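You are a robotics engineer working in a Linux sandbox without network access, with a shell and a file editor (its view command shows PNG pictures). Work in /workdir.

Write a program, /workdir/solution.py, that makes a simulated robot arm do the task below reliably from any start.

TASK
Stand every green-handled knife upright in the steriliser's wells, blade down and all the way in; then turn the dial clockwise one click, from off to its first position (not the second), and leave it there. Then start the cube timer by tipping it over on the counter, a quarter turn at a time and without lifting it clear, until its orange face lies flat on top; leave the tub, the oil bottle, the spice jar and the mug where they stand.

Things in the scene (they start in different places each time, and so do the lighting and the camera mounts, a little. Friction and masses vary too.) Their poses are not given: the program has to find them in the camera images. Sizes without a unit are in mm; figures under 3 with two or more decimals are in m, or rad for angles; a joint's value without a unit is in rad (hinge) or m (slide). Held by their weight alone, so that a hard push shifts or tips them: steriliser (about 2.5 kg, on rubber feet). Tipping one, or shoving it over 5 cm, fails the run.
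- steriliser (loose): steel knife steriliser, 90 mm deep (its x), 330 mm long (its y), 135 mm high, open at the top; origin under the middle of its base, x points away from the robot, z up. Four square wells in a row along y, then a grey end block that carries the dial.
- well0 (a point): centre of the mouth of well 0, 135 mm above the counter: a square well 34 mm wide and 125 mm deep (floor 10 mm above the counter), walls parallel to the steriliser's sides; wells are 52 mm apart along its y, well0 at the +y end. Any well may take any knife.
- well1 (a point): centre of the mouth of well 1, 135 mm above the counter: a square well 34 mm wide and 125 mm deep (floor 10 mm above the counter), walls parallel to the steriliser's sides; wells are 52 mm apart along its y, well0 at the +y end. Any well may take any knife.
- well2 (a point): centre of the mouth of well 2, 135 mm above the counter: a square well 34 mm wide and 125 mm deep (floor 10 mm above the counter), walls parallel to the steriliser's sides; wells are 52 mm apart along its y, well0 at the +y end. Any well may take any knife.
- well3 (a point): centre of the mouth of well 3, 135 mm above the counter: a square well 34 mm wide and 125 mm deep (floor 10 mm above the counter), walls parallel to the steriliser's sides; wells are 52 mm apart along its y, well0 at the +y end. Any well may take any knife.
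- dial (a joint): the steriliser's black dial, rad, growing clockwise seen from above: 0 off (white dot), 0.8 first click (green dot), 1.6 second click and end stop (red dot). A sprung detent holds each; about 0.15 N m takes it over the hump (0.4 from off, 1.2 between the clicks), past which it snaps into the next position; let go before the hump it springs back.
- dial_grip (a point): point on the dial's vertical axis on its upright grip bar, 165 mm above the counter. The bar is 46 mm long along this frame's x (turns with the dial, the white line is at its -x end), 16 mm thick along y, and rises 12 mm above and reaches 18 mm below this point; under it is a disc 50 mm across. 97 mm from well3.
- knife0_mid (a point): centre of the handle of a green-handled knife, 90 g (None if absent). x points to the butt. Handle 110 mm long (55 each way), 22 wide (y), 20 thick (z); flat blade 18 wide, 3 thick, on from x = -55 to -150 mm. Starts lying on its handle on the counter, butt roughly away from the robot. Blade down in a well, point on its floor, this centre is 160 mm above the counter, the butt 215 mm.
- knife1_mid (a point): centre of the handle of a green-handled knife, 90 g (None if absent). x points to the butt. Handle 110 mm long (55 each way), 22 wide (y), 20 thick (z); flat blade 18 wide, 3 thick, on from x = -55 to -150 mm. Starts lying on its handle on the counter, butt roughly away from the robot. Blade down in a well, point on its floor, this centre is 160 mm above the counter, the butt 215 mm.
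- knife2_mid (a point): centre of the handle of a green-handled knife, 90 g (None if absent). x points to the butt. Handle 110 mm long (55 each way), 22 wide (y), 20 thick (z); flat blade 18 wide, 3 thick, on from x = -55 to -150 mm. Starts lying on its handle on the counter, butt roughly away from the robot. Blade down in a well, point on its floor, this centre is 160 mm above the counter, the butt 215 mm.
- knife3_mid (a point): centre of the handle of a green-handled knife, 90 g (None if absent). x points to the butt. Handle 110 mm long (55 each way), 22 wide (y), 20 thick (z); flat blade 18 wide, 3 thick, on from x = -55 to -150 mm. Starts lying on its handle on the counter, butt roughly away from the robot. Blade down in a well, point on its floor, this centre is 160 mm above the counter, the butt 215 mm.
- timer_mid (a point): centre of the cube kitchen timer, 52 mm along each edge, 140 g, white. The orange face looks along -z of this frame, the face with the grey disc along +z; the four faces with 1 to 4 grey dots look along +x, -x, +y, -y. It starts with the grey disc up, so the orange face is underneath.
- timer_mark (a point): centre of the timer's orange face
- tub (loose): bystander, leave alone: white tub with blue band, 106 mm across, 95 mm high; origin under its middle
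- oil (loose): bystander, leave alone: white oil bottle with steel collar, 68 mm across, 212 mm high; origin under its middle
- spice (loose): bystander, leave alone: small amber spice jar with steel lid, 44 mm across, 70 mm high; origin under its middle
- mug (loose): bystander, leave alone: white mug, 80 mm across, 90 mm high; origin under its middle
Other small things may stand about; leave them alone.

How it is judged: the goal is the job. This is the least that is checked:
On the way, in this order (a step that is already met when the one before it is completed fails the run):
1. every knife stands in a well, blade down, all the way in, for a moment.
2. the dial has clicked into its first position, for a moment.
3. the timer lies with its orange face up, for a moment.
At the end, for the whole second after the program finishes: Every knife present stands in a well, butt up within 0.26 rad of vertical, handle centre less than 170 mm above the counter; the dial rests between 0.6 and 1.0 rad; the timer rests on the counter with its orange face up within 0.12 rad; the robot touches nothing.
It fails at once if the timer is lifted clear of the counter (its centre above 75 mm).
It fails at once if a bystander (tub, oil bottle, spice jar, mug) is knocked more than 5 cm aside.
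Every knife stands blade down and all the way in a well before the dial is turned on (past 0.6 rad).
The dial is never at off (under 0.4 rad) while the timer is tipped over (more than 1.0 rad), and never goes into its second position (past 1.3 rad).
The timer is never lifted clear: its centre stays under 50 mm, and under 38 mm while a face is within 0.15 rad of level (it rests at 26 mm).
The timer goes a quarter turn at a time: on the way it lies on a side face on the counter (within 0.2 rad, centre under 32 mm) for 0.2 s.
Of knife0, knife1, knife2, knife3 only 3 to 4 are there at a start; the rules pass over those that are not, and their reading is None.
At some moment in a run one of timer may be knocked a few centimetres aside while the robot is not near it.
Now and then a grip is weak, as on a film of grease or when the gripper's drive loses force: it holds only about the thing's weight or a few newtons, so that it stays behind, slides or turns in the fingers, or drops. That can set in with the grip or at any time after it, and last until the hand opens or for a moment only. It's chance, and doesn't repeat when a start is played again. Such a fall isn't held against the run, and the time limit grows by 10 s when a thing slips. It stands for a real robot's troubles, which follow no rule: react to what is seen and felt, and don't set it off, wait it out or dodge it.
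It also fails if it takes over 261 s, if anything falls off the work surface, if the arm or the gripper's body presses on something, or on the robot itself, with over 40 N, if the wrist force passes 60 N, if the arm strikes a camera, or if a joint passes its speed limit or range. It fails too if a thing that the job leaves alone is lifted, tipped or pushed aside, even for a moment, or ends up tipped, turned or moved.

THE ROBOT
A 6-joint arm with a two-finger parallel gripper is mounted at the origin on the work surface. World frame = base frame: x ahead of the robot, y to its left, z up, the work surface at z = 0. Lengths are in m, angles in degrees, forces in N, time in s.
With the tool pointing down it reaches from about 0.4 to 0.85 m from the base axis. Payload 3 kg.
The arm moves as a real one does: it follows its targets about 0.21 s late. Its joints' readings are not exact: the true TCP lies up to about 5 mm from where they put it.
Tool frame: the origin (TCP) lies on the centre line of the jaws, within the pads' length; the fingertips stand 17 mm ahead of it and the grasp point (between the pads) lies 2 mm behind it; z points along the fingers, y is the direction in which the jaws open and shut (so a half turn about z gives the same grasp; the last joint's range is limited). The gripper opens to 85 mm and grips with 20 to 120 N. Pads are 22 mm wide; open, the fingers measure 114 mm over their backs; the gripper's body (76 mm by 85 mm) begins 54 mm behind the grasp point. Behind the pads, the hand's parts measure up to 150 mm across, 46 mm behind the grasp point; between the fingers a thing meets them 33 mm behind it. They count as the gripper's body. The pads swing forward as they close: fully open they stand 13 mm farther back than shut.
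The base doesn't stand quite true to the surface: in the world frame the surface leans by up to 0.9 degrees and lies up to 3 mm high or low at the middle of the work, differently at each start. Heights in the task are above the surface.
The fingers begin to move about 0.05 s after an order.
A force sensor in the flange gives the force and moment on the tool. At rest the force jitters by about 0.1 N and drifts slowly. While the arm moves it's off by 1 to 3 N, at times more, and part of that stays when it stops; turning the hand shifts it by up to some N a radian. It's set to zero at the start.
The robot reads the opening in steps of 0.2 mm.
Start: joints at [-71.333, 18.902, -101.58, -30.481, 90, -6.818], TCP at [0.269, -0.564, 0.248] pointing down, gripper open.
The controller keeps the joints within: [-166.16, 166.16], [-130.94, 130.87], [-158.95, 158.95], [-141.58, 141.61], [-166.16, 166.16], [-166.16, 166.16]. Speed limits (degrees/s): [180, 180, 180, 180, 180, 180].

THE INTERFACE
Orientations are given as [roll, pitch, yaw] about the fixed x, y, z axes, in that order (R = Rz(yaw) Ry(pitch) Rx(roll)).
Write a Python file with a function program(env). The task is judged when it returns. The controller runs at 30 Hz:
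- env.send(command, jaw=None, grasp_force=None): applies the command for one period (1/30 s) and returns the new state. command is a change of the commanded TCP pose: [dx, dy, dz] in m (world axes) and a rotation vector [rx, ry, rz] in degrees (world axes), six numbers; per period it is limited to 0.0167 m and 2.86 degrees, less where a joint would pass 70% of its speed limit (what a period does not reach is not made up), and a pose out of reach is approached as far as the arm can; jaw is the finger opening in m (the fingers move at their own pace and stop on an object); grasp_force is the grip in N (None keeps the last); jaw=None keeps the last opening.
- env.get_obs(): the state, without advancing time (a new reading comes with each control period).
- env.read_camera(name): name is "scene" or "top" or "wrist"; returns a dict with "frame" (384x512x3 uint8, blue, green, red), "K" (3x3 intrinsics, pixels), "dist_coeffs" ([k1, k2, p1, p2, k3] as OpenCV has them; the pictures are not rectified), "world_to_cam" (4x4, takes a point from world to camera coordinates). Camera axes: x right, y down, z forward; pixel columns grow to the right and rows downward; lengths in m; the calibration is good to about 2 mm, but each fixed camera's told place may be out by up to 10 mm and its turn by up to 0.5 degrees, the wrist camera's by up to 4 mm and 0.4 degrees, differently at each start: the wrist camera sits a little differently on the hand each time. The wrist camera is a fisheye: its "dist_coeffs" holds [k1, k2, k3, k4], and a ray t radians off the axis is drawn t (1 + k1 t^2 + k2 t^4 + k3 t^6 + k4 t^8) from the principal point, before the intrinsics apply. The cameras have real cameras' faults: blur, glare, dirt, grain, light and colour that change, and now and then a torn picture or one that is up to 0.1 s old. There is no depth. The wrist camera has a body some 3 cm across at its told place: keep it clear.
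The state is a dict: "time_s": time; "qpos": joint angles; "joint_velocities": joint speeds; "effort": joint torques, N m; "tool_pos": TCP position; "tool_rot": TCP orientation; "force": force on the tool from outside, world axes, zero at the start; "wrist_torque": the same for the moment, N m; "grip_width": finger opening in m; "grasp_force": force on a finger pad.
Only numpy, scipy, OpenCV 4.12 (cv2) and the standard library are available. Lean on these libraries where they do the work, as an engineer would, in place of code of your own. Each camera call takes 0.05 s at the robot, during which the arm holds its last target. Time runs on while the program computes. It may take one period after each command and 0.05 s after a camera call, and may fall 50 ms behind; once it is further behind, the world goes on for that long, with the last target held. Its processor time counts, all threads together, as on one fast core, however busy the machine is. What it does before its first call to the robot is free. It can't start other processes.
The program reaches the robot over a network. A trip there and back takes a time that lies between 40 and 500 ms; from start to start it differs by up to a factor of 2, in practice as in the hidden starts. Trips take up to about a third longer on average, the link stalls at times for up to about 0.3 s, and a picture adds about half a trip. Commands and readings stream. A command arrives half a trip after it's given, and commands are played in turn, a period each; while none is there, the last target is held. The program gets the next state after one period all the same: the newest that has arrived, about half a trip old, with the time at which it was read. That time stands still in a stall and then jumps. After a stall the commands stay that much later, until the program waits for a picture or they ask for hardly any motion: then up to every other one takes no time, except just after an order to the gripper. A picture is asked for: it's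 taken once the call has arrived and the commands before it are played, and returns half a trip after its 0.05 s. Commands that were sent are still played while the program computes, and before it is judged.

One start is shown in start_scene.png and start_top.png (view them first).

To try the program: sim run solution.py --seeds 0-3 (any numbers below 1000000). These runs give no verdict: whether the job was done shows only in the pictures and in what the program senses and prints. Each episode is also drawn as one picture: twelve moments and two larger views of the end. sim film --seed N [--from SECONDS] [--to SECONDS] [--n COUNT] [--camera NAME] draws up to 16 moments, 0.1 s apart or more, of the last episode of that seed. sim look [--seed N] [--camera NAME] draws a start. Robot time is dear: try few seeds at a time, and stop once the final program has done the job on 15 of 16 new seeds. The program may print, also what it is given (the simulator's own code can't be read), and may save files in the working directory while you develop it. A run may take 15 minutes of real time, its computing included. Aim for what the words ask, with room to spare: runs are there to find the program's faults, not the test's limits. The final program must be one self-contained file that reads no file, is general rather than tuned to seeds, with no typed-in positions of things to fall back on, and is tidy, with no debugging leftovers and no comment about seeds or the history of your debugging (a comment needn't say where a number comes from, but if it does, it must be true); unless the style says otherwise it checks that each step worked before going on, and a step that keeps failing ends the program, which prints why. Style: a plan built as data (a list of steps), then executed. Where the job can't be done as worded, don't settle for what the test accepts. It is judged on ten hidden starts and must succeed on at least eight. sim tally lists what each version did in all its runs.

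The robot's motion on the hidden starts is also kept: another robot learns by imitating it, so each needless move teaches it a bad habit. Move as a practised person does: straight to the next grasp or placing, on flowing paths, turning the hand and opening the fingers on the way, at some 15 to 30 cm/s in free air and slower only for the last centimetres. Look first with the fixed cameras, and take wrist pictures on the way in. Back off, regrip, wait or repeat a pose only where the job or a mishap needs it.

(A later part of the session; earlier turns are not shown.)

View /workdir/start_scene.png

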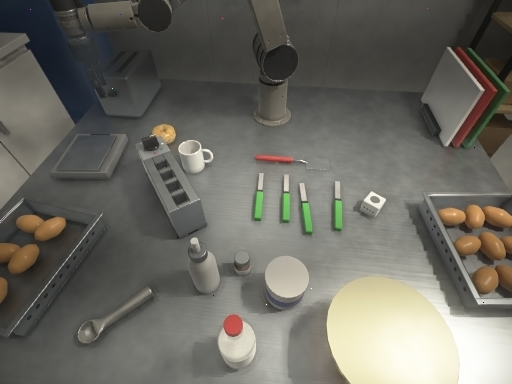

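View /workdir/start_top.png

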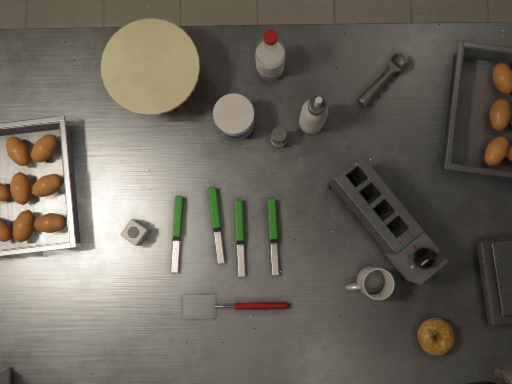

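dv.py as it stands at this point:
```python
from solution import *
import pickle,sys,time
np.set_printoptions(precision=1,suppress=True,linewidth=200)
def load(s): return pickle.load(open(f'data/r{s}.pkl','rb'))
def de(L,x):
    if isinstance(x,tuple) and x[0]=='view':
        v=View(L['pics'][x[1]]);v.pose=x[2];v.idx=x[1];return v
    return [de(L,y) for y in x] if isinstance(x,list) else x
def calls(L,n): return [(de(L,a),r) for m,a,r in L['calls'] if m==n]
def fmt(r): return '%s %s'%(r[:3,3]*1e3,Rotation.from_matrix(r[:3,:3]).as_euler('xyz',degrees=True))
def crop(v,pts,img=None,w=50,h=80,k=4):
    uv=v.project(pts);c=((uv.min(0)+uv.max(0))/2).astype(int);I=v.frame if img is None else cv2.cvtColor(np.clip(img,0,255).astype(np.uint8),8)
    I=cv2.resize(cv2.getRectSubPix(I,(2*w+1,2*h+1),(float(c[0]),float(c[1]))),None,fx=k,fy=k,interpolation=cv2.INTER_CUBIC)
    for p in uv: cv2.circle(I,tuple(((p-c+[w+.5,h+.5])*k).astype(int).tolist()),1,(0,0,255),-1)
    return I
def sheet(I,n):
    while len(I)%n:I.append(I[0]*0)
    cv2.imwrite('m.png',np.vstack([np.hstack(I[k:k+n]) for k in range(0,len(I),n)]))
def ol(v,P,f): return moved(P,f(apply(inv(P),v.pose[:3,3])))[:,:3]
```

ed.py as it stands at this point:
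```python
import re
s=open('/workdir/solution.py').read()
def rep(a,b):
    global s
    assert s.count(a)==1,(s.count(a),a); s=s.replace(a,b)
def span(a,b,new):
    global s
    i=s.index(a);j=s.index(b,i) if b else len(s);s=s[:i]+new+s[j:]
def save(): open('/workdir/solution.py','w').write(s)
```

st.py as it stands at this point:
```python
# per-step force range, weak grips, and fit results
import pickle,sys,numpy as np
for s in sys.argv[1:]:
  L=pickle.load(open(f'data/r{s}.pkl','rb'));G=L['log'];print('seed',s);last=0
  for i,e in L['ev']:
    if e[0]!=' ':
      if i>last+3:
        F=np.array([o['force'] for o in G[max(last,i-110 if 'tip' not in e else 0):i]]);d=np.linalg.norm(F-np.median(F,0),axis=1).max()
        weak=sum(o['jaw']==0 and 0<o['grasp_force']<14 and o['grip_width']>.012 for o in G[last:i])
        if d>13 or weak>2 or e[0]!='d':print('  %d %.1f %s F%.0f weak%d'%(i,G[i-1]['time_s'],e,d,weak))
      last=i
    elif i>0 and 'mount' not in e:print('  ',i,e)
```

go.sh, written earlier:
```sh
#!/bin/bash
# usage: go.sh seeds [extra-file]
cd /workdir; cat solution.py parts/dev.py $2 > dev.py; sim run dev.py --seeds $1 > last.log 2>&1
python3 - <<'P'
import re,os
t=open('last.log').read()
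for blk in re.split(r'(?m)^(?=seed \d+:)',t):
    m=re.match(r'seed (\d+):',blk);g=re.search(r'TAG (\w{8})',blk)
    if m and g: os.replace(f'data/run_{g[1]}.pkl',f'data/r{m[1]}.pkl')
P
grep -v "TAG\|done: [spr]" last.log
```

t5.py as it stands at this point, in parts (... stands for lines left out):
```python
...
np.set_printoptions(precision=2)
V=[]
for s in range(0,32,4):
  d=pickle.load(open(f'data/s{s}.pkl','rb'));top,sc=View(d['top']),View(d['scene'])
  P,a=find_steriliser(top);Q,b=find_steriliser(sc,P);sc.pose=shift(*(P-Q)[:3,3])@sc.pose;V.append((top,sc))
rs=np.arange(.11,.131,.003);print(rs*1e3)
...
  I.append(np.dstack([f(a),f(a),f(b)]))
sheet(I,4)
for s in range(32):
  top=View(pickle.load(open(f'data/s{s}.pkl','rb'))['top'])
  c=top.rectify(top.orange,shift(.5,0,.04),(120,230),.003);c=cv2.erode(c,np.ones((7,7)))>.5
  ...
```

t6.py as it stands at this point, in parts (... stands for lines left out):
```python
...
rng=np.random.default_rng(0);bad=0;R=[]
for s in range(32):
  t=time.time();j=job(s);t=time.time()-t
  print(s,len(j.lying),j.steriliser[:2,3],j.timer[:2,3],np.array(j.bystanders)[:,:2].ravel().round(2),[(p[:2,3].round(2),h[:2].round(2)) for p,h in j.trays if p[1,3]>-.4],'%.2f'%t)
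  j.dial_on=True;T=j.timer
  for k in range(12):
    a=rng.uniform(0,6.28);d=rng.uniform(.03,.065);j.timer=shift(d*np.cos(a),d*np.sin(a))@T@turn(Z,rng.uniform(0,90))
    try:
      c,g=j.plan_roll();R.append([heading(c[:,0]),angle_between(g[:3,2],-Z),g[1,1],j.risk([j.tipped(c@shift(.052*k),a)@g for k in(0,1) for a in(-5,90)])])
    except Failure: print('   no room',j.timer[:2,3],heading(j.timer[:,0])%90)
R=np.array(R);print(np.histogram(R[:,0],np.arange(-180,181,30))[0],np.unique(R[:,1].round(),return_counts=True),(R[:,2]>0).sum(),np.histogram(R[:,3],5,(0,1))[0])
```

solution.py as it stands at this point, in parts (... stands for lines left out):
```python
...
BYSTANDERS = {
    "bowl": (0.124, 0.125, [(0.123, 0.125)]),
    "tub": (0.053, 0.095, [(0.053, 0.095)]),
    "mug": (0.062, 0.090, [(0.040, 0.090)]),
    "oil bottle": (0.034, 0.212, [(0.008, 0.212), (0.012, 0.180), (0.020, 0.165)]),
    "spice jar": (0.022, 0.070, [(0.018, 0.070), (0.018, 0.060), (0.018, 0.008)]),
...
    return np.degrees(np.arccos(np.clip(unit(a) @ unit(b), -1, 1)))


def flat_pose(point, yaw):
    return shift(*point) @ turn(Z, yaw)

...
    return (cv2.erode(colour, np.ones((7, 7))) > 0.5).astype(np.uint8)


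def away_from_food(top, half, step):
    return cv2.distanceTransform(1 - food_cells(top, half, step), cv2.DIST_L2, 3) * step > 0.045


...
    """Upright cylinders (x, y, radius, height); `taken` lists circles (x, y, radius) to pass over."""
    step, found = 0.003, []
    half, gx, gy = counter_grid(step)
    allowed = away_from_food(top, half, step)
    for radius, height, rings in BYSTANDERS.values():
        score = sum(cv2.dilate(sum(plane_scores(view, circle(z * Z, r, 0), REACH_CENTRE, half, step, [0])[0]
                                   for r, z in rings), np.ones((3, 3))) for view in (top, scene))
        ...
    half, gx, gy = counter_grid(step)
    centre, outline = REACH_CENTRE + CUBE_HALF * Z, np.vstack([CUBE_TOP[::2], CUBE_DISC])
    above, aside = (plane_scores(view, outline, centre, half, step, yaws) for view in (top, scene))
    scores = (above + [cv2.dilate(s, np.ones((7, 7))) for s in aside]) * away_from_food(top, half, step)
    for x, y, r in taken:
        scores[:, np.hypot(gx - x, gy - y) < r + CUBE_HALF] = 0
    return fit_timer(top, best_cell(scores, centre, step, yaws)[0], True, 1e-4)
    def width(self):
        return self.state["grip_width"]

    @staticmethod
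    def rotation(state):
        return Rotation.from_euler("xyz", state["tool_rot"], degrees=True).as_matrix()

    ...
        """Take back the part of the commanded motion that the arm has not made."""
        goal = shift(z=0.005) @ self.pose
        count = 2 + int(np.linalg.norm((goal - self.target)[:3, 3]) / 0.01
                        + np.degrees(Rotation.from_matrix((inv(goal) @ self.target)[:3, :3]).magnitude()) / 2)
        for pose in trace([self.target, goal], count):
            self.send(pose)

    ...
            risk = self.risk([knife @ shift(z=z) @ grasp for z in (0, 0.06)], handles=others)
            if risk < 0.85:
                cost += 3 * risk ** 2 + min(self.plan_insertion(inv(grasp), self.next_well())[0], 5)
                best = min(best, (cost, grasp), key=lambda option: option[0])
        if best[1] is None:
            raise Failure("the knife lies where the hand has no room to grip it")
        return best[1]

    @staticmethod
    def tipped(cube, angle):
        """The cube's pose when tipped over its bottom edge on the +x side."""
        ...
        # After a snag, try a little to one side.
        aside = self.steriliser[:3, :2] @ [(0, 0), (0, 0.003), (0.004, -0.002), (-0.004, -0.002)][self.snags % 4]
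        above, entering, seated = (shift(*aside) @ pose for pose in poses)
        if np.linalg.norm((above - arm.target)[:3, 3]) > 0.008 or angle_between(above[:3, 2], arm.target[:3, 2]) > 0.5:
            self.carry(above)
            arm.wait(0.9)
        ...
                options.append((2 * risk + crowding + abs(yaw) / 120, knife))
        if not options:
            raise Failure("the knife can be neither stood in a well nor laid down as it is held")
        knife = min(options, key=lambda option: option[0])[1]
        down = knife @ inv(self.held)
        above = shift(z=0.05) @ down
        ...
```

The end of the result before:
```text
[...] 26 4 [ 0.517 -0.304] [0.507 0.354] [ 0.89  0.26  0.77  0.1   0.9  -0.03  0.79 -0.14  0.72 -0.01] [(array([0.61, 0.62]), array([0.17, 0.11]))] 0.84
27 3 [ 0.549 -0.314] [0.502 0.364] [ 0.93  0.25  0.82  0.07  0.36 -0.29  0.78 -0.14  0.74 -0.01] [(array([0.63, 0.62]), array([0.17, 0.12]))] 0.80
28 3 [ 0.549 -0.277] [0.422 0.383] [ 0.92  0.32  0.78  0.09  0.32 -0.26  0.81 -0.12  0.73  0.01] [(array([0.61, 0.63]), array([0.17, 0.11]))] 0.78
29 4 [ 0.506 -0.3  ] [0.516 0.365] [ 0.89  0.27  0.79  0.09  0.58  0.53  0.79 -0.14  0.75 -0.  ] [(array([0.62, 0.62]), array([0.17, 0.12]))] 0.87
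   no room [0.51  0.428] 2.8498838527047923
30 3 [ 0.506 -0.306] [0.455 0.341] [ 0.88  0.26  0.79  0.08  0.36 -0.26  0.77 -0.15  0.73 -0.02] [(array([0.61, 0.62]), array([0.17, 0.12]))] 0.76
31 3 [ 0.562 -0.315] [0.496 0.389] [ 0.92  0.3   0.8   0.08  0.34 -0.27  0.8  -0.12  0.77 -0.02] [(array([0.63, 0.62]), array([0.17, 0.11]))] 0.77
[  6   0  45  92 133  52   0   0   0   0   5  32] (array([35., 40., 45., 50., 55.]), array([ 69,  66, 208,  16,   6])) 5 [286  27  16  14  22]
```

```bash
cd /workdir; cat > t5.py <<'E'
from dv import *
np.set_printoptions(precision=2)
V=[]
for s in (0,3,7,12,15,18,22,26,29,31):
  d=pickle.load(open(f'data/s{s}.pkl','rb'));top,sc=View(d['top']),View(d['scene'])
  P,a=find_steriliser(top);Q,b=find_steriliser(sc,P);sc.pose=shift(*(P-Q)[:3,3])@sc.pose;V.append((top,sc))
rs=np.arange(.025,.045,.002);print(rs*1e3)
for z in np.arange(.0,.11,.01): print('%.3f'%z,np.array([np.mean([sum(cv2.dilate(plane_scores(v,circle(z*Z,r,0),np.array([.34,-.27,0]),[12,12],.003,[0])[0],np.ones((2,2))) for v in vs).max() for vs in V]) for r in rs]))
E
python3 t5.py; sed -n '/def plan_roll/,/# ---- steps/p;/def reach_timer/,/def swing_back/p' solution.py
```

```text
[25. 27. 29. 31. 33. 35. 37. 39. 41. 43.]
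0.000 [0.65 0.67 0.75 0.81 0.81 0.81 0.9  0.9  0.86 0.8 ]
0.010 [0.62 0.64 0.73 0.77 0.75 0.78 0.86 0.86 0.81 0.76]
0.020 [0.61 0.64 0.71 0.74 0.73 0.77 0.84 0.81 0.76 0.73]
0.030 [0.62 0.64 0.73 0.76 0.74 0.74 0.79 0.77 0.72 0.7 ]
0.040 [0.65 0.66 0.74 0.73 0.69 0.74 0.78 0.73 0.68 0.65]
0.050 [0.6  0.62 0.67 0.65 0.66 0.7  0.72 0.72 0.68 0.63]
0.060 [0.58 0.59 0.67 0.66 0.66 0.68 0.73 0.75 0.7  0.65]
0.070 [0.68 0.69 0.77 0.75 0.77 0.8  0.89 0.87 0.8  0.77]
0.080 [0.77 0.76 0.83 0.88 0.93 1.01 1.13 1.09 0.98 0.93]
0.090 [0.84 0.87 0.97 0.99 1.01 1.1  1.22 1.18 1.07 0.99]
0.100 [0.87 0.92 1.01 0.99 0.98 1.03 1.12 1.03 0.92 0.85]
    def plan_roll(self):
        """The timer's pose with x the way to roll it, and the hand's lean at the start of a roll.

        It is rolled towards the part of the counter that the knives have left free.
        """
        free = np.mean([pose[:3, 3] for pose in self.knife_places], axis=0) - self.timer[:3, 3]
        cubes = [self.timer @ turn(Z, 90 * k) for k in range(4)]
        if self.turns_left == 1:
            cubes = [max(cubes, key=lambda cube: cube[:3, 0] @ self.roll_heading)]
        options = []
        for cube, tilt, flip in product(cubes, (45, 40, 50, 35, 55), (0, 180)):
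            grasp = self.cube_grasp(tilt) @ turn(Z, flip)
            risk = self.risk([self.tipped(cube @ shift(2 * CUBE_HALF * k), angle) @ grasp
                              for k in range(self.turns_left) for angle in (-RUN_UP, 90)])
            if risk < 1:
                cost = (2 * risk + abs(tilt - 45) / 100 + flip / 180
                        + angle_between(cube[:3, 0], free * [1, 1, 0]) / 90)
                options.append((cost, cube, grasp))
        if not options:
            raise Failure("the hand has no room to tip the timer")
        return min(options, key=lambda option: option[0])[1:]

    # ---- steps
    def reach_timer(self):
        """Bring the open hand around the timer, which may have been knocked aside meanwhile."""
        for _ in range(3):
            cube, grasp = self.plan_roll()
            self.travel(shift(z=0.03) @ self.tipped(cube, -RUN_UP) @ grasp @ shift(z=-0.075), FULL_OPENING)
            guess = shift(*cube[:2, 3], self.counter_height(cube[:3, 3]) + CUBE_HALF)
            self.timer = self.wrist_fit(lambda view: find_timer_near(view, guess, self.turns_left == 2),
                                        0.5, "the timer")
            self.timer, self.timer_grasp = self.plan_roll()
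            if np.linalg.norm((self.timer - cube)[:2, 3]) < 0.06:
                break
        tool = self.tipped(self.timer, -RUN_UP) @ self.timer_grasp
        ahead = tool @ shift(z=-0.055)
        if angle_between(self.timer[:3, 0], cube[:3, 0]) > 20:
            ahead = shift(z=0.02) @ ahead @ shift(z=-0.015)
        self.gauge = self.approach([(ahead, NEAR), (tool, 1.5 * SLOW)])

    def swing_back(self):
```

```bash
cd /workdir; python3 - <<'E'
from ed import *
rep("[(0.040, 0.090)]","[(0.039, 0.090), (0.035, 0.090), (0.038, 0.002)]")
span("    def plan_roll","    # ---- steps",'''    def to_free_space(self):
        """From the timer towards the part of the counter that the knives have left free."""
        return (np.mean(self.knife_places, axis=0) - self.timer)[:3, 3] * [1, 1, 0]

    def hand_turn(self, pose):
        return turn_between(self.arm.target, pose)

    def plan_roll(self):
        """The timer's pose with x the way to roll it, and the tool's pose in that frame; None if cramped."""
        cubes = [self.timer @ turn(Z, 90 * k) for k in range(4)]
        if self.turns_left == 1:
            cubes = [max(cubes, key=lambda cube: cube[:3, 0] @ self.roll_heading)]
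        options = [(np.inf, None)]
        for cube, tilt, flip in product(cubes, (45, 40, 50, 35, 55), (0, 180)):
            grasp = lean(tilt) @ shift(z=-0.008) @ turn(Z, flip)
            risk = self.risk([self.tipped(cube @ shift(2 * CUBE_HALF * k), angle) @ grasp
                              for k in range(self.turns_left) for angle in (-RUN_UP, 90)]
                             + [self.timer_viewpoint(cube, grasp)])
            if risk < 0.6:
                cost = (2 * risk + abs(tilt - 45) / 100 + turn_between(self.arm.target, cube @ grasp) / 150
                        + angle_between(cube[:3, 0], self.to_free_space()) / 90)
                options.append((cost, (cube, grasp)))
        return cheapest(options)[1]

    def timer_viewpoint(self, cube, grasp):
        return shift(z=0.04) @ self.tipped(cube, -RUN_UP) @ grasp @ shift(z=-0.07)

    def plan_slide(self):
        """The tool's pose around the timer, and the move along the jaws' line that takes it into the open."""
        options = []
        for quarter, side in product(range(4), (1, -1)):
            tool = self.timer @ turn(Z, 90 * quarter) @ shift(z=0.004) @ lean(0)
            push = shift(*0.1 * side * tool[:3, 1])
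            cost = (3 * self.risk([tool, push @ tool]) + turn_between(self.arm.target, tool) / 150
                    + angle_between(push[:3, 3], self.to_free_space()) / 40)
            options.append((cost, (tool, push)))
        return cheapest(options)[1]

'''.replace('''    def hand_turn(self, pose):
        return turn_between(self.arm.target, pose)

''',''))
span("    @staticmethod\n    def cube_grasp","    def to_free","")
span("    def reach_timer","    def swing_back",'''    def sight_timer(self):
        guess = shift(*self.timer[:2, 3], self.counter_height(self.timer[:3, 3]) + CUBE_HALF)
        self.timer = self.wrist_fit(lambda view: find_timer_near(view, guess, self.turns_left == 2),
                                    0.42, "the timer")

    def reach_timer(self):
        """Bring the open hand around the timer, which may have been knocked aside meanwhile."""
        for _ in range(4):
            if (roll := self.plan_roll()) is None:
                self.slide_timer()
                continue
            self.travel(self.timer_viewpoint(*roll), FULL_OPENING)
            self.sight_timer()
            if (roll := self.plan_roll()) and turn_between(self.arm.target, self.timer_viewpoint(*roll)) < 25:
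                self.timer, self.timer_grasp = roll
                tool = self.tipped(self.timer, -RUN_UP) @ self.timer_grasp
                self.gauge = self.approach([(shift(z=0.01) @ tool @ shift(z=-0.055), NEAR), (tool, 1.5 * SLOW)])
                return
        raise Failure("the hand has no room to tip the timer")

    def slide_timer(self):
        """Push the timer along the counter, loose between the fingers, to where it can be tipped."""
        self.travel(shift(z=0.08) @ self.plan_slide()[0] @ shift(x=-0.04), FULL_OPENING)
        self.sight_timer()
        tool, push = self.plan_slide()
        if self.risk([tool, push @ tool]) > 1:
            raise Failure("the hand has no room to get at the timer")
        self.arm.jaw = 0.07
        self.approach([(shift(z=0.05) @ tool, NEAR), (tool, 1.5 * SLOW)])
        self.arm.jaw = 0.06
        self.timer = push @ self.timer
        self.approach([(push @ tool, 1.5 * SLOW)])
        self.arm.release(FULL_OPENING)
        self.way_out = shift(z=0.06) @ push @ tool

''')
rep("def flat_pose",'''def turn_between(a, b):
    return np.degrees(Rotation.from_matrix(a[:3, :3].T @ b[:3, :3]).magnitude())


def cheapest(options):
    return min(options, key=lambda option: option[0])


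def flat_pose''')
import ed
ed.s=ed.s.replace("return min(options, key=lambda option: option[0])\n\n    def plan_grasp","return cheapest(options)\n\n    def plan_grasp").replace("knife = min(options, key=lambda option: option[0])[1]","knife = cheapest(options)[1]").replace("min(best, (cost, grasp), key=lambda option: option[0])","cheapest([best, (cost, grasp)])")
rep("""/ 0.01
                        + np.degrees(Rotation.from_matrix((inv(goal) @ self.target)[:3, :3]).magnitude()) / 2)""","/ 0.01 + turn_between(goal, self.target) / 2)")
rep("angle_between(above[:3, 2], arm.target[:3, 2]) > 0.5","turn_between(above, arm.target) > 0.5")
rep("    allowed = away_from_food(top, half, step)\n","    allowed = away_from_food(top, half, step, 0.08)\n")
rep("def away_from_food(top, half, step):","def away_from_food(top, half, step, distance):");rep("* step > 0.045","* step > distance");rep("* away_from_food(top, half, step)\n","* away_from_food(top, half, step, 0.05)\n")
save()
d=open('t6.py').read()
d=d.replace("except Failure: print('   no room',j.timer[:2,3],heading(j.timer[:,0])%90)","""except TypeError:
      t,p=j.plan_slide();r=j.risk([t,p@t]);o=j.timer;j.timer=p@o;print('   slide',o[:2,3],p[:2,3],'%.2f'%r,j.plan_roll() is not None)""").replace("len(j.lying),j.steriliser[:2,3],j.timer[:2,3],","").replace("[(p[:2,3].round(2),h[:2].round(2)) for p,h in j.trays if p[1,3]>-.4],","")
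open('t6.py','w').write(d)
E
python3 t6.py
cat > inj.py <<'E'

import hashlib as _h
_send2=Arm.send
_S={'n':0,'hold':0}
def _s2(s,pose):
    if 'ys' not in _S:
        r=np.random.default_rng(_z.crc32(np.asarray(_L['pics'][0]['world_to_cam']).tobytes())+_SALT)
        _S['ys']=list(r.uniform(-.27,-.02,2));_S['k']=sorted(r.choice(3,2,replace=False));_S['t']=int(r.integers(20,200));_S['tc']=0
    j=_J[0]
    if _S['ys'] and j.held is not None and len(j.filled)==_S['k'][0] and s.grip_force==40 and pose[1,3]<_S['ys'][0] and pose[2,3]>.1:
        print('INJECT drop at',pose[:3,3]*1e3);_S['ys'].pop(0);_S['k'].pop(0);_S['hold']=12;_S['w']=.0225
    if j.dial_on and s.jaw==0:
        _S['tc']+=1
        if _S['tc']==_S['t']: print('INJECT timer loose',_S['t']);_S['hold']=110;_S['w']=.054
    if _S['hold']>0 and s.jaw==0:
        _S['hold']-=1;s.jaw=_S['w'];_send2(s,pose);s.jaw=0.0
    else: _S['hold']=0;_send2(s,pose)
Arm.send=_s2
_J=[];_ji=Job.__init__
def _jinit(s,e):_ji(s,e);_J.append(s)
Job.__init__=_jinit
_SALT=0
E
time ./go.sh 6-9 inj.py; python3 st.py 6 7 8 9 | grep -v "read_dial\|find_ster"
```

```text
0 [ 0.92  0.29  0.79  0.1   0.32 -0.26  0.8  -0.11  0.74  0.  ] 0.91
   slide [0.513 0.418] [ 0.067 -0.074] 0.00 True
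   slide [0.472 0.407] [-0.007 -0.1  ] 0.00 True
1 [ 0.87  0.32  0.8   0.11  0.32 -0.25  0.77 -0.11  0.75  0.  ] 0.84
   slide [0.479 0.423] [ 0.063 -0.078] 0.00 True
   slide [0.562 0.414] [-0.016 -0.099] 0.00 True
   slide [0.515 0.445] [-0.096 -0.026] 0.00 True
   slide [0.53  0.444] [-0.073 -0.068] 0.00 True
   slide [0.552 0.416] [ 0.006 -0.1  ] 0.00 True
2 [ 0.88  0.26  0.81  0.1   0.33 -0.28  0.8  -0.13  0.75 -0.01] 0.95
3 [ 0.87  0.29  0.8   0.09  0.35 -0.28  0.78 -0.13  0.74 -0.01] 0.83
   slide [0.563 0.375] [-0.05  -0.087] 0.00 True
   slide [0.484 0.399] [ 0.003 -0.1  ] 0.00 True
   slide [0.497 0.41 ] [-0.058 -0.082] 0.00 True
4 [ 0.89  0.27  0.81  0.1   0.35 -0.27  0.79 -0.12  0.73 -0.01] 0.86
5 [ 0.92  0.25  0.8   0.09  0.32 -0.25  0.8  -0.14  0.75 -0.01] 0.83
6 [ 0.88  0.28  0.8   0.1   0.35 -0.28  0.81 -0.14  0.75  0.  ] 0.81
   slide [0.536 0.392] [-0.05  -0.087] 0.00 True
   slide [0.52  0.423] [ 0.041 -0.091] 0.00 True
7 [ 0.91  0.28  0.78  0.08  0.34 -0.26  0.78 -0.15  0.75 -0.  ] 0.86
8 [ 0.91  0.27  0.79  0.08  0.33 -0.28  0.79 -0.13  0.74 -0.02] 0.94
   slide [0.392 0.333] [-0.014 -0.099] 0.00 False
   slide [0.444 0.403] [ 0.013 -0.099] 0.00 True
9 [ 0.93  0.26  0.81  0.11  0.35 -0.26  0.78 -0.1   0.76  0.  ] 0.89
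   slide [0.467 0.427] [ 0.02  -0.098] 0.00 True
   slide [0.548 0.429] [-0.016 -0.099] 0.00 True
   slide [0.545 0.418] [-0.013 -0.099] 0.00 True
10 [ 0.89  0.29  0.81  0.1   0.34 -0.28  0.77 -0.14  0.74 -0.01] 0.83
   slide [0.475 0.419] [ 0.009 -0.1  ] 0.00 True
   slide [0.491 0.422] [-0.062 -0.078] 0.00 True
11 [ 0.91  0.26  0.77  0.11  0.32 -0.25  0.78 -0.14  0.74 -0.  ] 0.86
   slide [0.467 0.412] [ 0.022 -0.098] 0.00 True
12 [ 0.9   0.27  0.81  0.08  0.33 -0.19  0.77 -0.1   0.75  0.  ] 0.80
   slide [0.434 0.444] [ 0.021 -0.098] 0.00 True
   slide [0.448 0.45 ] [ 0.017 -0.099] 0.36 True
   slide [0.444 0.439] [ 0.035 -0.094] 0.00 True
13 [ 0.94  0.26  0.82  0.1   0.35 -0.25  0.81 -0.13  0.74  0.  ] 0.81
   slide [0.556 0.419] [ 0.031 -0.095] 0.00 True
   slide [0.472 0.437] [ 0.009 -0.1  ] 0.00 True
14 [ 0.92  0.31  0.78  0.09  0.33 -0.26  0.78 -0.14  0.74 -0.02] 0.97
15 [ 0.89  0.29  0.78  0.08  0.34 -0.25  0.78 -0.14  0.75 -0.02] 0.90
   slide [0.483 0.415] [-0.003 -0.1  ] 0.00 True
   slide [0.49  0.439] [-0.058 -0.081] 0.00 True
   slide [0.519 0.402] [-0.021 -0.098] 0.00 True
   slide [0.525 0.43 ] [ 0.053 -0.085] 0.00 True
16 [ 0.9   0.25  0.8   0.06  0.35 -0.27  0.8  -0.12  0.72 -0.  ] 0.86
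   slide [0.427 0.424] [ 0.001 -0.1  ] 0.00 True
   slide [0.47  0.409] [ 0.019 -0.098] 0.00 True
17 [ 0.88  0.31  0.79  0.09  0.34 -0.26  0.78 -0.13  0.71 -0.01] 0.77
   slide [0.461 0.424] [ 0.016 -0.099] 0.00 True
   slide [0.535 0.43 ] [-0.066 -0.075] 0.00 True
   slide [0.491 0.448] [ 0.099 -0.017] 0.00 False
   slide [0.516 0.421] [-0.059 -0.081] 0.00 True
18 [ 0.91  0.29  0.8   0.11  0.32 -0.27  0.8  -0.14  0.75  0.  ] 0.79
   slide [0.517 0.408] [-0.049 -0.087] 0.00 True
19 [ 0.9   0.3   0.79  0.11  0.33 -0.25  0.79 -0.1   0.75 -0.02] 0.80
   slide [0.523 0.434] [ 0.007 -0.1  ] 0.00 True
20 [ 0.93  0.25  0.79  0.09  0.36 -0.27  0.8  -0.15  0.74 -0.01] 0.89
   slide [0.511 0.416] [-0.074 -0.067] 0.00 True
   slide [0.53  0.405] [-0.076 -0.065] 0.00 True
   slide [0.488 0.42 ] [-0.008 -0.1  ] 0.27 True
21 [ 0.91  0.27  0.82  0.1   0.35 -0.28  0.79 -0.14  0.76 -0.  ] 0.89
22 [ 0.9   0.28  0.8   0.1   0.34 -0.26  0.77 -0.14  0.75 -0.01] 0.88
   slide [0.478 0.419] [ 0.02  -0.098] 0.00 True
   slide [0.458 0.436] [ 0.094 -0.034] 0.00 False
   slide [0.467 0.411] [ 0.04  -0.092] 0.00 True
23 [ 0.92  0.3   0.82  0.08  0.34 -0.28  0.79 -0.12  0.75 -0.01] 0.82
24 [ 0.89  0.29  0.78  0.11  0.33 -0.27  0.77 -0.13  0.73 -0.01] 0.90
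   slide [0.393 0.33 ] [ 0.099 -0.016] 0.00 True
25 [ 0.88  0.27  0.8   0.1   0.34 -0.28  0.78 -0.13  0.73  0.  ] 0.88
   slide [0.433 0.414] [ 0.006 -0.1  ] 0.00 True
   slide [0.446 0.427] [ 0.099 -0.012] 0.00 False
   slide [0.495 0.386] [ 0.012 -0.099] 0.00 True
26 [ 0.89  0.26  0.77  0.1   0.33 -0.25  0.79 -0.14  0.72 -0.01] 0.87
   slide [0.534 0.406] [-0.054 -0.084] 0.00 True
27 [ 0.93  0.25  0.82  0.07  0.36 -0.29  0.78 -0.14  0.74 -0.01] 0.84
28 [ 0.92  0.32  0.78  0.09  0.32 -0.25  0.81 -0.12  0.73  0.01] 0.81
   slide [0.478 0.411] [ 0.047 -0.088] 0.00 True
29 [ 0.89  0.27  0.79  0.09  0.79 -0.15  0.71  0.    0.77  0.02] 0.93
   slide [0.51  0.428] [0.1   0.005] 0.00 False
   slide [0.512 0.402] [-0.036 -0.093] 0.00 True
30 [ 0.88  0.26  0.79  0.07  0.35 -0.26  0.77 -0.15  0.73 -0.02] 0.80
31 [ 0.92  0.3   0.8   0.08  0.34 -0.27  0.8  -0.12  0.77 -0.02] 0.81
   slide [0.519 0.431] [-0.007 -0.1  ] 0.03 True
   slide [0.454 0.426] [ 0.044 -0.09 ] 0.00 True
   slide [0.539 0.429] [-0.009 -0.1  ] 0.00 True
   slide [0.546 0.424] [-0.064 -0.077] 0.00 True
[  0   0  40  85 125  49   0   0   0   0   6  24] (array([35., 40., 45., 50.]), array([ 54,  60, 204,  11])) 29 [284  28  17   0   0]
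seed 6: ran (101.27 s, 1.6 s of it while the program computed)
  peaks (forces smoothed over 0.04 s; joint_speed as a share of its limit): {'wrist_N': 20.22, 'joint_speed': 0.55}
      9.0 INJECT drop at [ 641.6 -197.2  341.8]
      9.9 failed: stand knife 1 in a well: the knife slipped out of the fingers
     27.3 failed: pick up knife 2: the fingers closed to 12 mm, which is not a knife's handle
     36.4 INJECT drop at [ 594.9 -185.8  342. ]
     37.3 failed: stand knife 2 in a well: the knife slipped out of the fingers
     84.0 INJECT timer loose 138
     89.1 failed: tip the timer orange face up: the wrist camera cannot make out the orange face on top
     99.8 the job is done
seed 7: ran (93.37 s, 1.22 s of it while the program computed)
  peaks (forces smoothed over 0.04 s; joint_speed as a share of its limit): {'wrist_N': 25.96, 'joint_speed': 0.55}
      8.9 INJECT drop at [ 648.3 -201.2  338.6]
     14.2 failed: stand knife 1 in a well: the hand ran into something on its way in
     20.6 failed: stand knife 1 in a well: the hand ran into something on its way in
     24.5 failed: stand knife 1 in a well: the hand ran into something on its way in
     44.4 INJECT drop at [ 571.8 -115.5  285.3]
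     45.2 failed: stand knife 3 in a well: the knife slipped out of the fingers
     56.5 failed: stand knife 3 in a well: the knife had to be laid down for a better grip
     82.4 INJECT timer loose 78
     91.9 the job is done
seed 8: stopped at 30.97 s: the force at the wrist passed 60 N (30.97 s, 1.4 s of it while the program computed)
  peaks (forces smoothed over 0.04 s; joint_speed as a share of its limit): {'wrist_N': 60.07, 'joint_speed': 0.51}
      8.1 INJECT drop at [587.7 -62.3 174.7]
      8.7 failed: stand knife 1 in a well: the knife slipped out of the fingers
     19.3 failed: stand knife 1 in a well: the knife had to be laid down for a better grip
seed 9: ran (15.8 s, 1.87 s of it while the program computed)
  peaks (forces smoothed over 0.04 s; joint_speed as a share of its limit): {'wrist_N': 14.06, 'joint_speed': 0.32}
      8.1 INJECT drop at [602.9 -60.5 178.8]
      8.6 failed: stand knife 1 in a well: the knife slipped out of the fingers
     11.8 failed: pick up knife 1: the knife lies where the hand has no room to grip it
     12.6 failed: pick up knife 1: the knife lies where the hand has no room to grip it
     13.3 failed: pick up knife 1: the knife lies where the hand has no room to grip it
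     14.0 failed: pick up knife 1: the knife lies where the hand has no room to grip it
     14.0 giving up: 'pick up knife 1' has failed 4 times
4 run
seed 6
   121    fit_knife #4 [555.6  71.8  15.1] [-0.   0.  -3.7] 0.97
  232 9.0 INJECT drop at [ 641.6 -197.2  341.8] F19 weak0
   245    find_timer_near #5 [485.1 414.   26. ] [ 0.   0.  46.9] 0.93
   245    fit_held_knife #6 [-4.7 -0.   1. ] [-0.   2.4  0. ] 0.00
  251 9.9 failed: stand knife 1 in a well: the knife slipped out of the fingers F3 weak0
   258    find_in_well #10 None
   258    find_knives #10 [518.6 170.6  10. ] [0.  0.  5.8] [520.5 235.4  10. ] [0.  0.  6.8] [ 659.  -305.5  145. ] [  0.  -88.1  27.1]
   325    find_in_well #12 None
   325    find_knives #12 [ 655.5 -267.8  140.5] [  0.    4.6 -81.3] [518.6 170.8  10. ] [0.  0.  5.4] [539.9 228.8  55. ] [ -0.  -56.   -6.3]
   325    find_timer_near #12 [494.5 408.9  26. ] [ 0.   0.  42.2] 1.00
   397    fit_knife #13 [ 653.  -262.3  148.5] [  0.1  -0.1 -79.8] 0.93
   509    find_timer_near #14 [485.2 414.4  26. ] [ 0.   0.  44.2] 0.97
   509    fit_held_knife #15 [ 2.  -0.  -0.1] [ 0.   0.1 -0. ] 1.00
   658    fit_knife #17 [525.5 234.4  20.2] [-12.3 -31.2   7.3] 0.88
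  722 27.3 failed: pick up knife 2: the fingers closed to 12 mm, which is not a knife's handle F6 weak1
   729    find_knives #19 [518.6 170.5  10. ] [0.  0.  5.4] [520.2 229.3  10. ] [0.  0.  1.3]
   802    find_knives #21 [518.6 170.4  10. ] [0.  0.  5.9] [520.3 228.3  10. ] [0.  0.  2.7]
   802    find_timer_near #21 [494.5 408.9  26. ] [ 0.   0.  42.5] 1.00
   859    fit_knife #22 [522.5 169.1  16.3] [-0.   0.   5.1] 0.93
  975 36.4 INJECT drop at [ 594.9 -185.8  342. ] F18 weak0
   991    find_timer_near #23 [485.2 414.4  26. ] [ 0.   0.  43.9] 0.98
   991    fit_held_knife #24 [ 0.9  0.  -0.4] [-0.  -1.2  0. ] 0.00
  997 37.3 failed: stand knife 2 in a well: the knife slipped out of the fingers F3 weak0
   1004    find_in_well #28 None
   1004    find_knives #28 [520.1 228.4  10. ] [0.  0.  3.3] [524.5 -64.7  10. ] [  0.    0.  -52.5]
   1004    find_timer_near #28 [494.5 408.9  26. ] [ 0.   0.  42.5] 1.00
   1057    fit_knife #29 [530.3 -69.2  17.5] [ -0.    0.  -54.6] 0.93
   1170    find_timer_near #30 [485.2 414.5  26. ] [ 0.   0.  44.4] 0.99
   1170    fit_held_knife #31 [ 3.   0.  -0.3] [-0.   2.2  0. ] 1.00
   1176    find_held_knife #33 [8. 0. 0.] [-0.  0.  0.] 0.82
   1176    fit_held_knife #33 [-4.8  0.  -0.3] [-0.   2.1  0. ] 1.00
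   1359    fit_knife #35 [523.7 226.8  15.9] [0.  0.  1.2] 0.97
   1496    fit_held_knife #36 [1.8 0.  0.2] [-0.   0.7 -0. ] 1.00
   1618    find_timer_near #39 [494.5 408.9  26. ] [ 0.   0.  42.4] 1.00
   1826    find_timer_near #41 [499.6 409.2  30.7] [ 0.   0.  39.2] 0.78
   2023    find_timer_near #42 [559.7 333.3  32.4] [ 0.   0.  39.1] 0.99
   2213    disc_score #43 0.59
  2322 84.0 INJECT timer loose 138 F5 weak1
  2466 89.1 failed: tip the timer orange face up: the wrist camera cannot make out the orange face on top F9 weak0
   2502    find_timer_near #48 [595.3 285.4  30.7] [ 0.   0.  38.3] 0.65
   2502    find_timer_near #48 [595.3 285.4  30.7] [ 0.   0.  38.3] 0.89
   2502    find_timer_near #48 [621.6 283.7  31.6] [ 0.   0.  72.8] 0.86
   2502    find_timer_near #48 [566.2 305.   31.6] [ 0.   0.  68.6] 0.85
   2502    disc_score #48 0.14
   2541    find_timer_near #49 [593.3 287.6  32.3] [ 0.   0.  38.2] 0.94
  2771 99.8 done: tip the timer orange face up F19 weak1
seed 7
   116    fit_knife #4 [535.1   6.1  12. ] [ 0. -0.  6.] 0.91
  226 8.9 INJECT drop at [ 648.3 -201.2  338.6] F19 weak0
   237    fit_held_knife #5 [-4.  -0.   1.5] [-0.   3.7  0. ] 0.00
   243    find_held_knife #7 [-20.  -0.  -0.] [ 0.  0. -0.] 0.67
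   243    fit_held_knife #7 [ 2.2 -0.   4.1] [ 0.   6.5 -0. ] 1.00
  372 14.2 failed: stand knife 1 in a well: the hand ran into something on its way in F15 weak3
   421    fit_held_knife #8 [3.6 0.  1. ] [ 0.   2.2 -0. ] 1.00
   427    find_held_knife #10 [ 8. -0. -4.] [0. 0. 0.] 0.69
   427    fit_held_knife #10 [-8.7 -0.   2.2] [ 0.   3.4 -0. ] 1.00
  548 20.6 failed: stand knife 1 in a well: the hand ran into something on its way in F16 weak0
   598    fit_held_knife #11 [-0.9 -0.  -0.1] [ 0.   0.1 -0. ] 1.00
  661 24.5 failed: stand knife 1 in a well: the hand ran into something on its way in F28 weak0
   705    fit_held_knife #12 [-0.1 -0.  -0. ] [-0.   0.2  0. ] 1.00
   852    fit_knife #14 [560.6  78.2  12.9] [0.  0.  9.1] 0.95
   976    find_timer_near #15 [360.3 386.1  26. ] [ 0.   0.  60.9] 0.95
   976    fit_held_knife #16 [ 0.  -0.  -0.1] [ 0.  -0.5  0. ] 1.00
   1121    fit_knife #18 [568.1 245.5  14. ] [ 0.  -0.   0.9] 1.00
  1233 44.4 INJECT drop at [ 571.8 -115.5  285.3] F17 weak0
  1257 45.2 failed: stand knife 3 in a well: the knife slipped out of the fingers F2 weak4
   1278    find_in_well #20 None
   1278    find_knives #20 
   1340    find_in_well #22 None
   1340    find_knives #22 [423.5 -93.1  10. ] [  0.    0.  162.9]
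   1340    find_timer_near #22 [368.8 380.2  26. ] [ 0.   0.  59.5] 0.99
   1391    fit_knife #23 [425.5 -92.3  14.1] [ -0.   -0.  162.1] 1.00
  1568 56.5 failed: stand knife 3 in a well: the knife had to be laid down for a better grip F6 weak1
   1575    find_knives #25 
   1648    find_knives #27 [526.9  20.2  10. ] [ 0.   0.  30.9]
   1648    find_timer_near #27 [368.8 380.2  26. ] [ 0.   0.  59.6] 0.99
   1711    fit_knife #28 [530.9  21.9  17.9] [ 0.   0.  30.6] 0.99
   1835    fit_held_knife #29 [ 4.5 -0.  -0.2] [-0.   0.7 -0. ] 1.00
   1954    find_timer_near #32 [368.7 380.2  26. ] [ 0.   0.  59.5] 1.00
   2158    find_timer_near #34 [374.5 383.8  29.7] [ 0.   0.  59.9] 0.97
  2306 82.4 INJECT timer loose 78 F20 weak1
   2348    disc_score #35 0.73
  2348 83.8 done: tip the timer onto its side F14 weak0
  2589 91.9 done: tip the timer orange face up F26 weak1
seed 8
   112    fit_knife #4 [565.7  -4.4  12.6] [ 0. -0. -5.] 1.00
  194 8.1 INJECT drop at [587.7 -62.3 174.7] F16 weak2
  212 8.7 failed: stand knife 1 in a well: the knife slipped out of the fingers F4 weak0
   237    find_in_well #6 None
   237    find_knives #6 [530.6 153.7  10. ] [ 0.   0.  -3.5] [526.2  78.6  10. ] [0.  0.  3.8] [533.8 241.5  10. ] [ 0.   0.  -3.1]
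   299    find_in_well #8 None
   299    find_knives #8 [ 618.9 -113.5   10. ] [  0.    0.  -35.6] [530.7 153.9  10. ] [ 0.   0.  -3.5] [526.4  78.6  10. ] [0.  0.  3.8] [535.5 241.7  10. ] [ 0.   0.  -3.6]
   299    find_timer_near #8 [454.8 263.3  26. ] [ 0.   0.  43.4] 0.83
   361    fit_knife #9 [ 620.4 -113.8   17.8] [  0.    0.  -36.1] 1.00
  500 19.3 failed: stand knife 1 in a well: the knife had to be laid down for a better grip F7 weak0
   507    find_knives #11 [529.8 153.7  10. ] [ 0.   0.  -3.5] [526.3  78.5  10. ] [0.  0.  3.8] [534.6 241.4  10. ] [ 0.   0.  -2.9]
   577    find_knives #13 [557.9  -4.1  10. ] [0.  0.  0.6] [529.8 154.   10. ] [ 0.   0.  -3.2] [526.2  78.6  10. ] [0.  0.  3.8] [534.6 241.6  10. ] [ 0.   0.  -2.8]
   577    find_timer_near #13 [423.7 353.7  26. ] [ 0.  0. 56.] 1.00
   641    fit_knife #14 [560.6  -5.1  17. ] [0.  0.  0.5] 0.98
   761    fit_held_knife #15 [ 4.  -0.  -0.2] [ 0.   0.6 -0. ] 1.00
seed 9
   117    fit_knife #4 [562.7   8.1  14.5] [0.  0.  4.5] 0.98
  198 8.1 INJECT drop at [602.9 -60.5 178.8] F19 weak0
  215 8.6 failed: stand knife 1 in a well: the knife slipped out of the fingers F3 weak0
   235    find_in_well #6 None
   235    find_knives #6 [522.7 165.9  10. ] [0.  0.  5.3] [539.5 243.5  10. ] [0.  0.  7.6] [523.9  78.   10. ] [ 0.   0.  -8.1] [ 601.3 -151.8   10. ] [  0.    0.  -31.7]
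   298    find_in_well #8 None
   298    find_knives #8 [523.2 165.9  10. ] [0.  0.  4.8] [523.7  78.1  10. ] [ 0.   0.  -8.1] [ 609.1 -154.7   10. ] [  0.    0.  -32.1] [538.9 243.5  10. ] [0.  0.  7.5]
   298    find_timer_near #8 [512.7 381.2  26. ] [ 0.   0.  18.9] 0.91
  298 11.8 failed: pick up knife 1: the knife lies where the hand has no room to grip it F4 weak0
   305    find_knives #10 [523.5 165.8  10. ] [0. 0. 5.] [538.9 243.6  10. ] [0.  0.  7.4] [523.9  78.   10. ] [ 0.   0.  -8.1] [ 611.2 -156.2   10. ] [  0.    0.  -33.3]
   305    find_timer_near #10 [512.7 381.2  26. ] [ 0.   0.  18.2] 0.94
  305 12.6 failed: pick up knife 1: the knife lies where the hand has no room to grip it F0 weak0
   312    find_knives #12 [522.6 165.9  10. ] [0.  0.  5.3] [539.3 243.5  10. ] [0.  0.  7.5] [524.1  78.   10. ] [ 0.   0.  -8.1] [ 611.  -156.5   10. ] [  0.   0. -33.]
   312    find_timer_near #12 [512.6 381.3  26. ] [ 0.   0.  18.3] 0.94
  312 13.3 failed: pick up knife 1: the knife lies where the hand has no room to grip it F0 weak0
   319    find_knives #14 [522.7 165.8  10. ] [0.  0.  5.1] [539.3 243.5  10. ] [0.  0.  7.4] [524.3  77.9  10. ] [ 0.   0.  -8.1] [ 610.5 -155.6   10. ] [  0.    0.  -33.2]
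   319    find_timer_near #14 [512.7 381.1  26. ] [ 0.   0.  18.8] 0.91
  319 14.0 failed: pick up knife 1: the knife lies where the hand has no room to grip it F1 weak0

real	2m19.634s
user	0m0.051s
sys	0m0.019s
```

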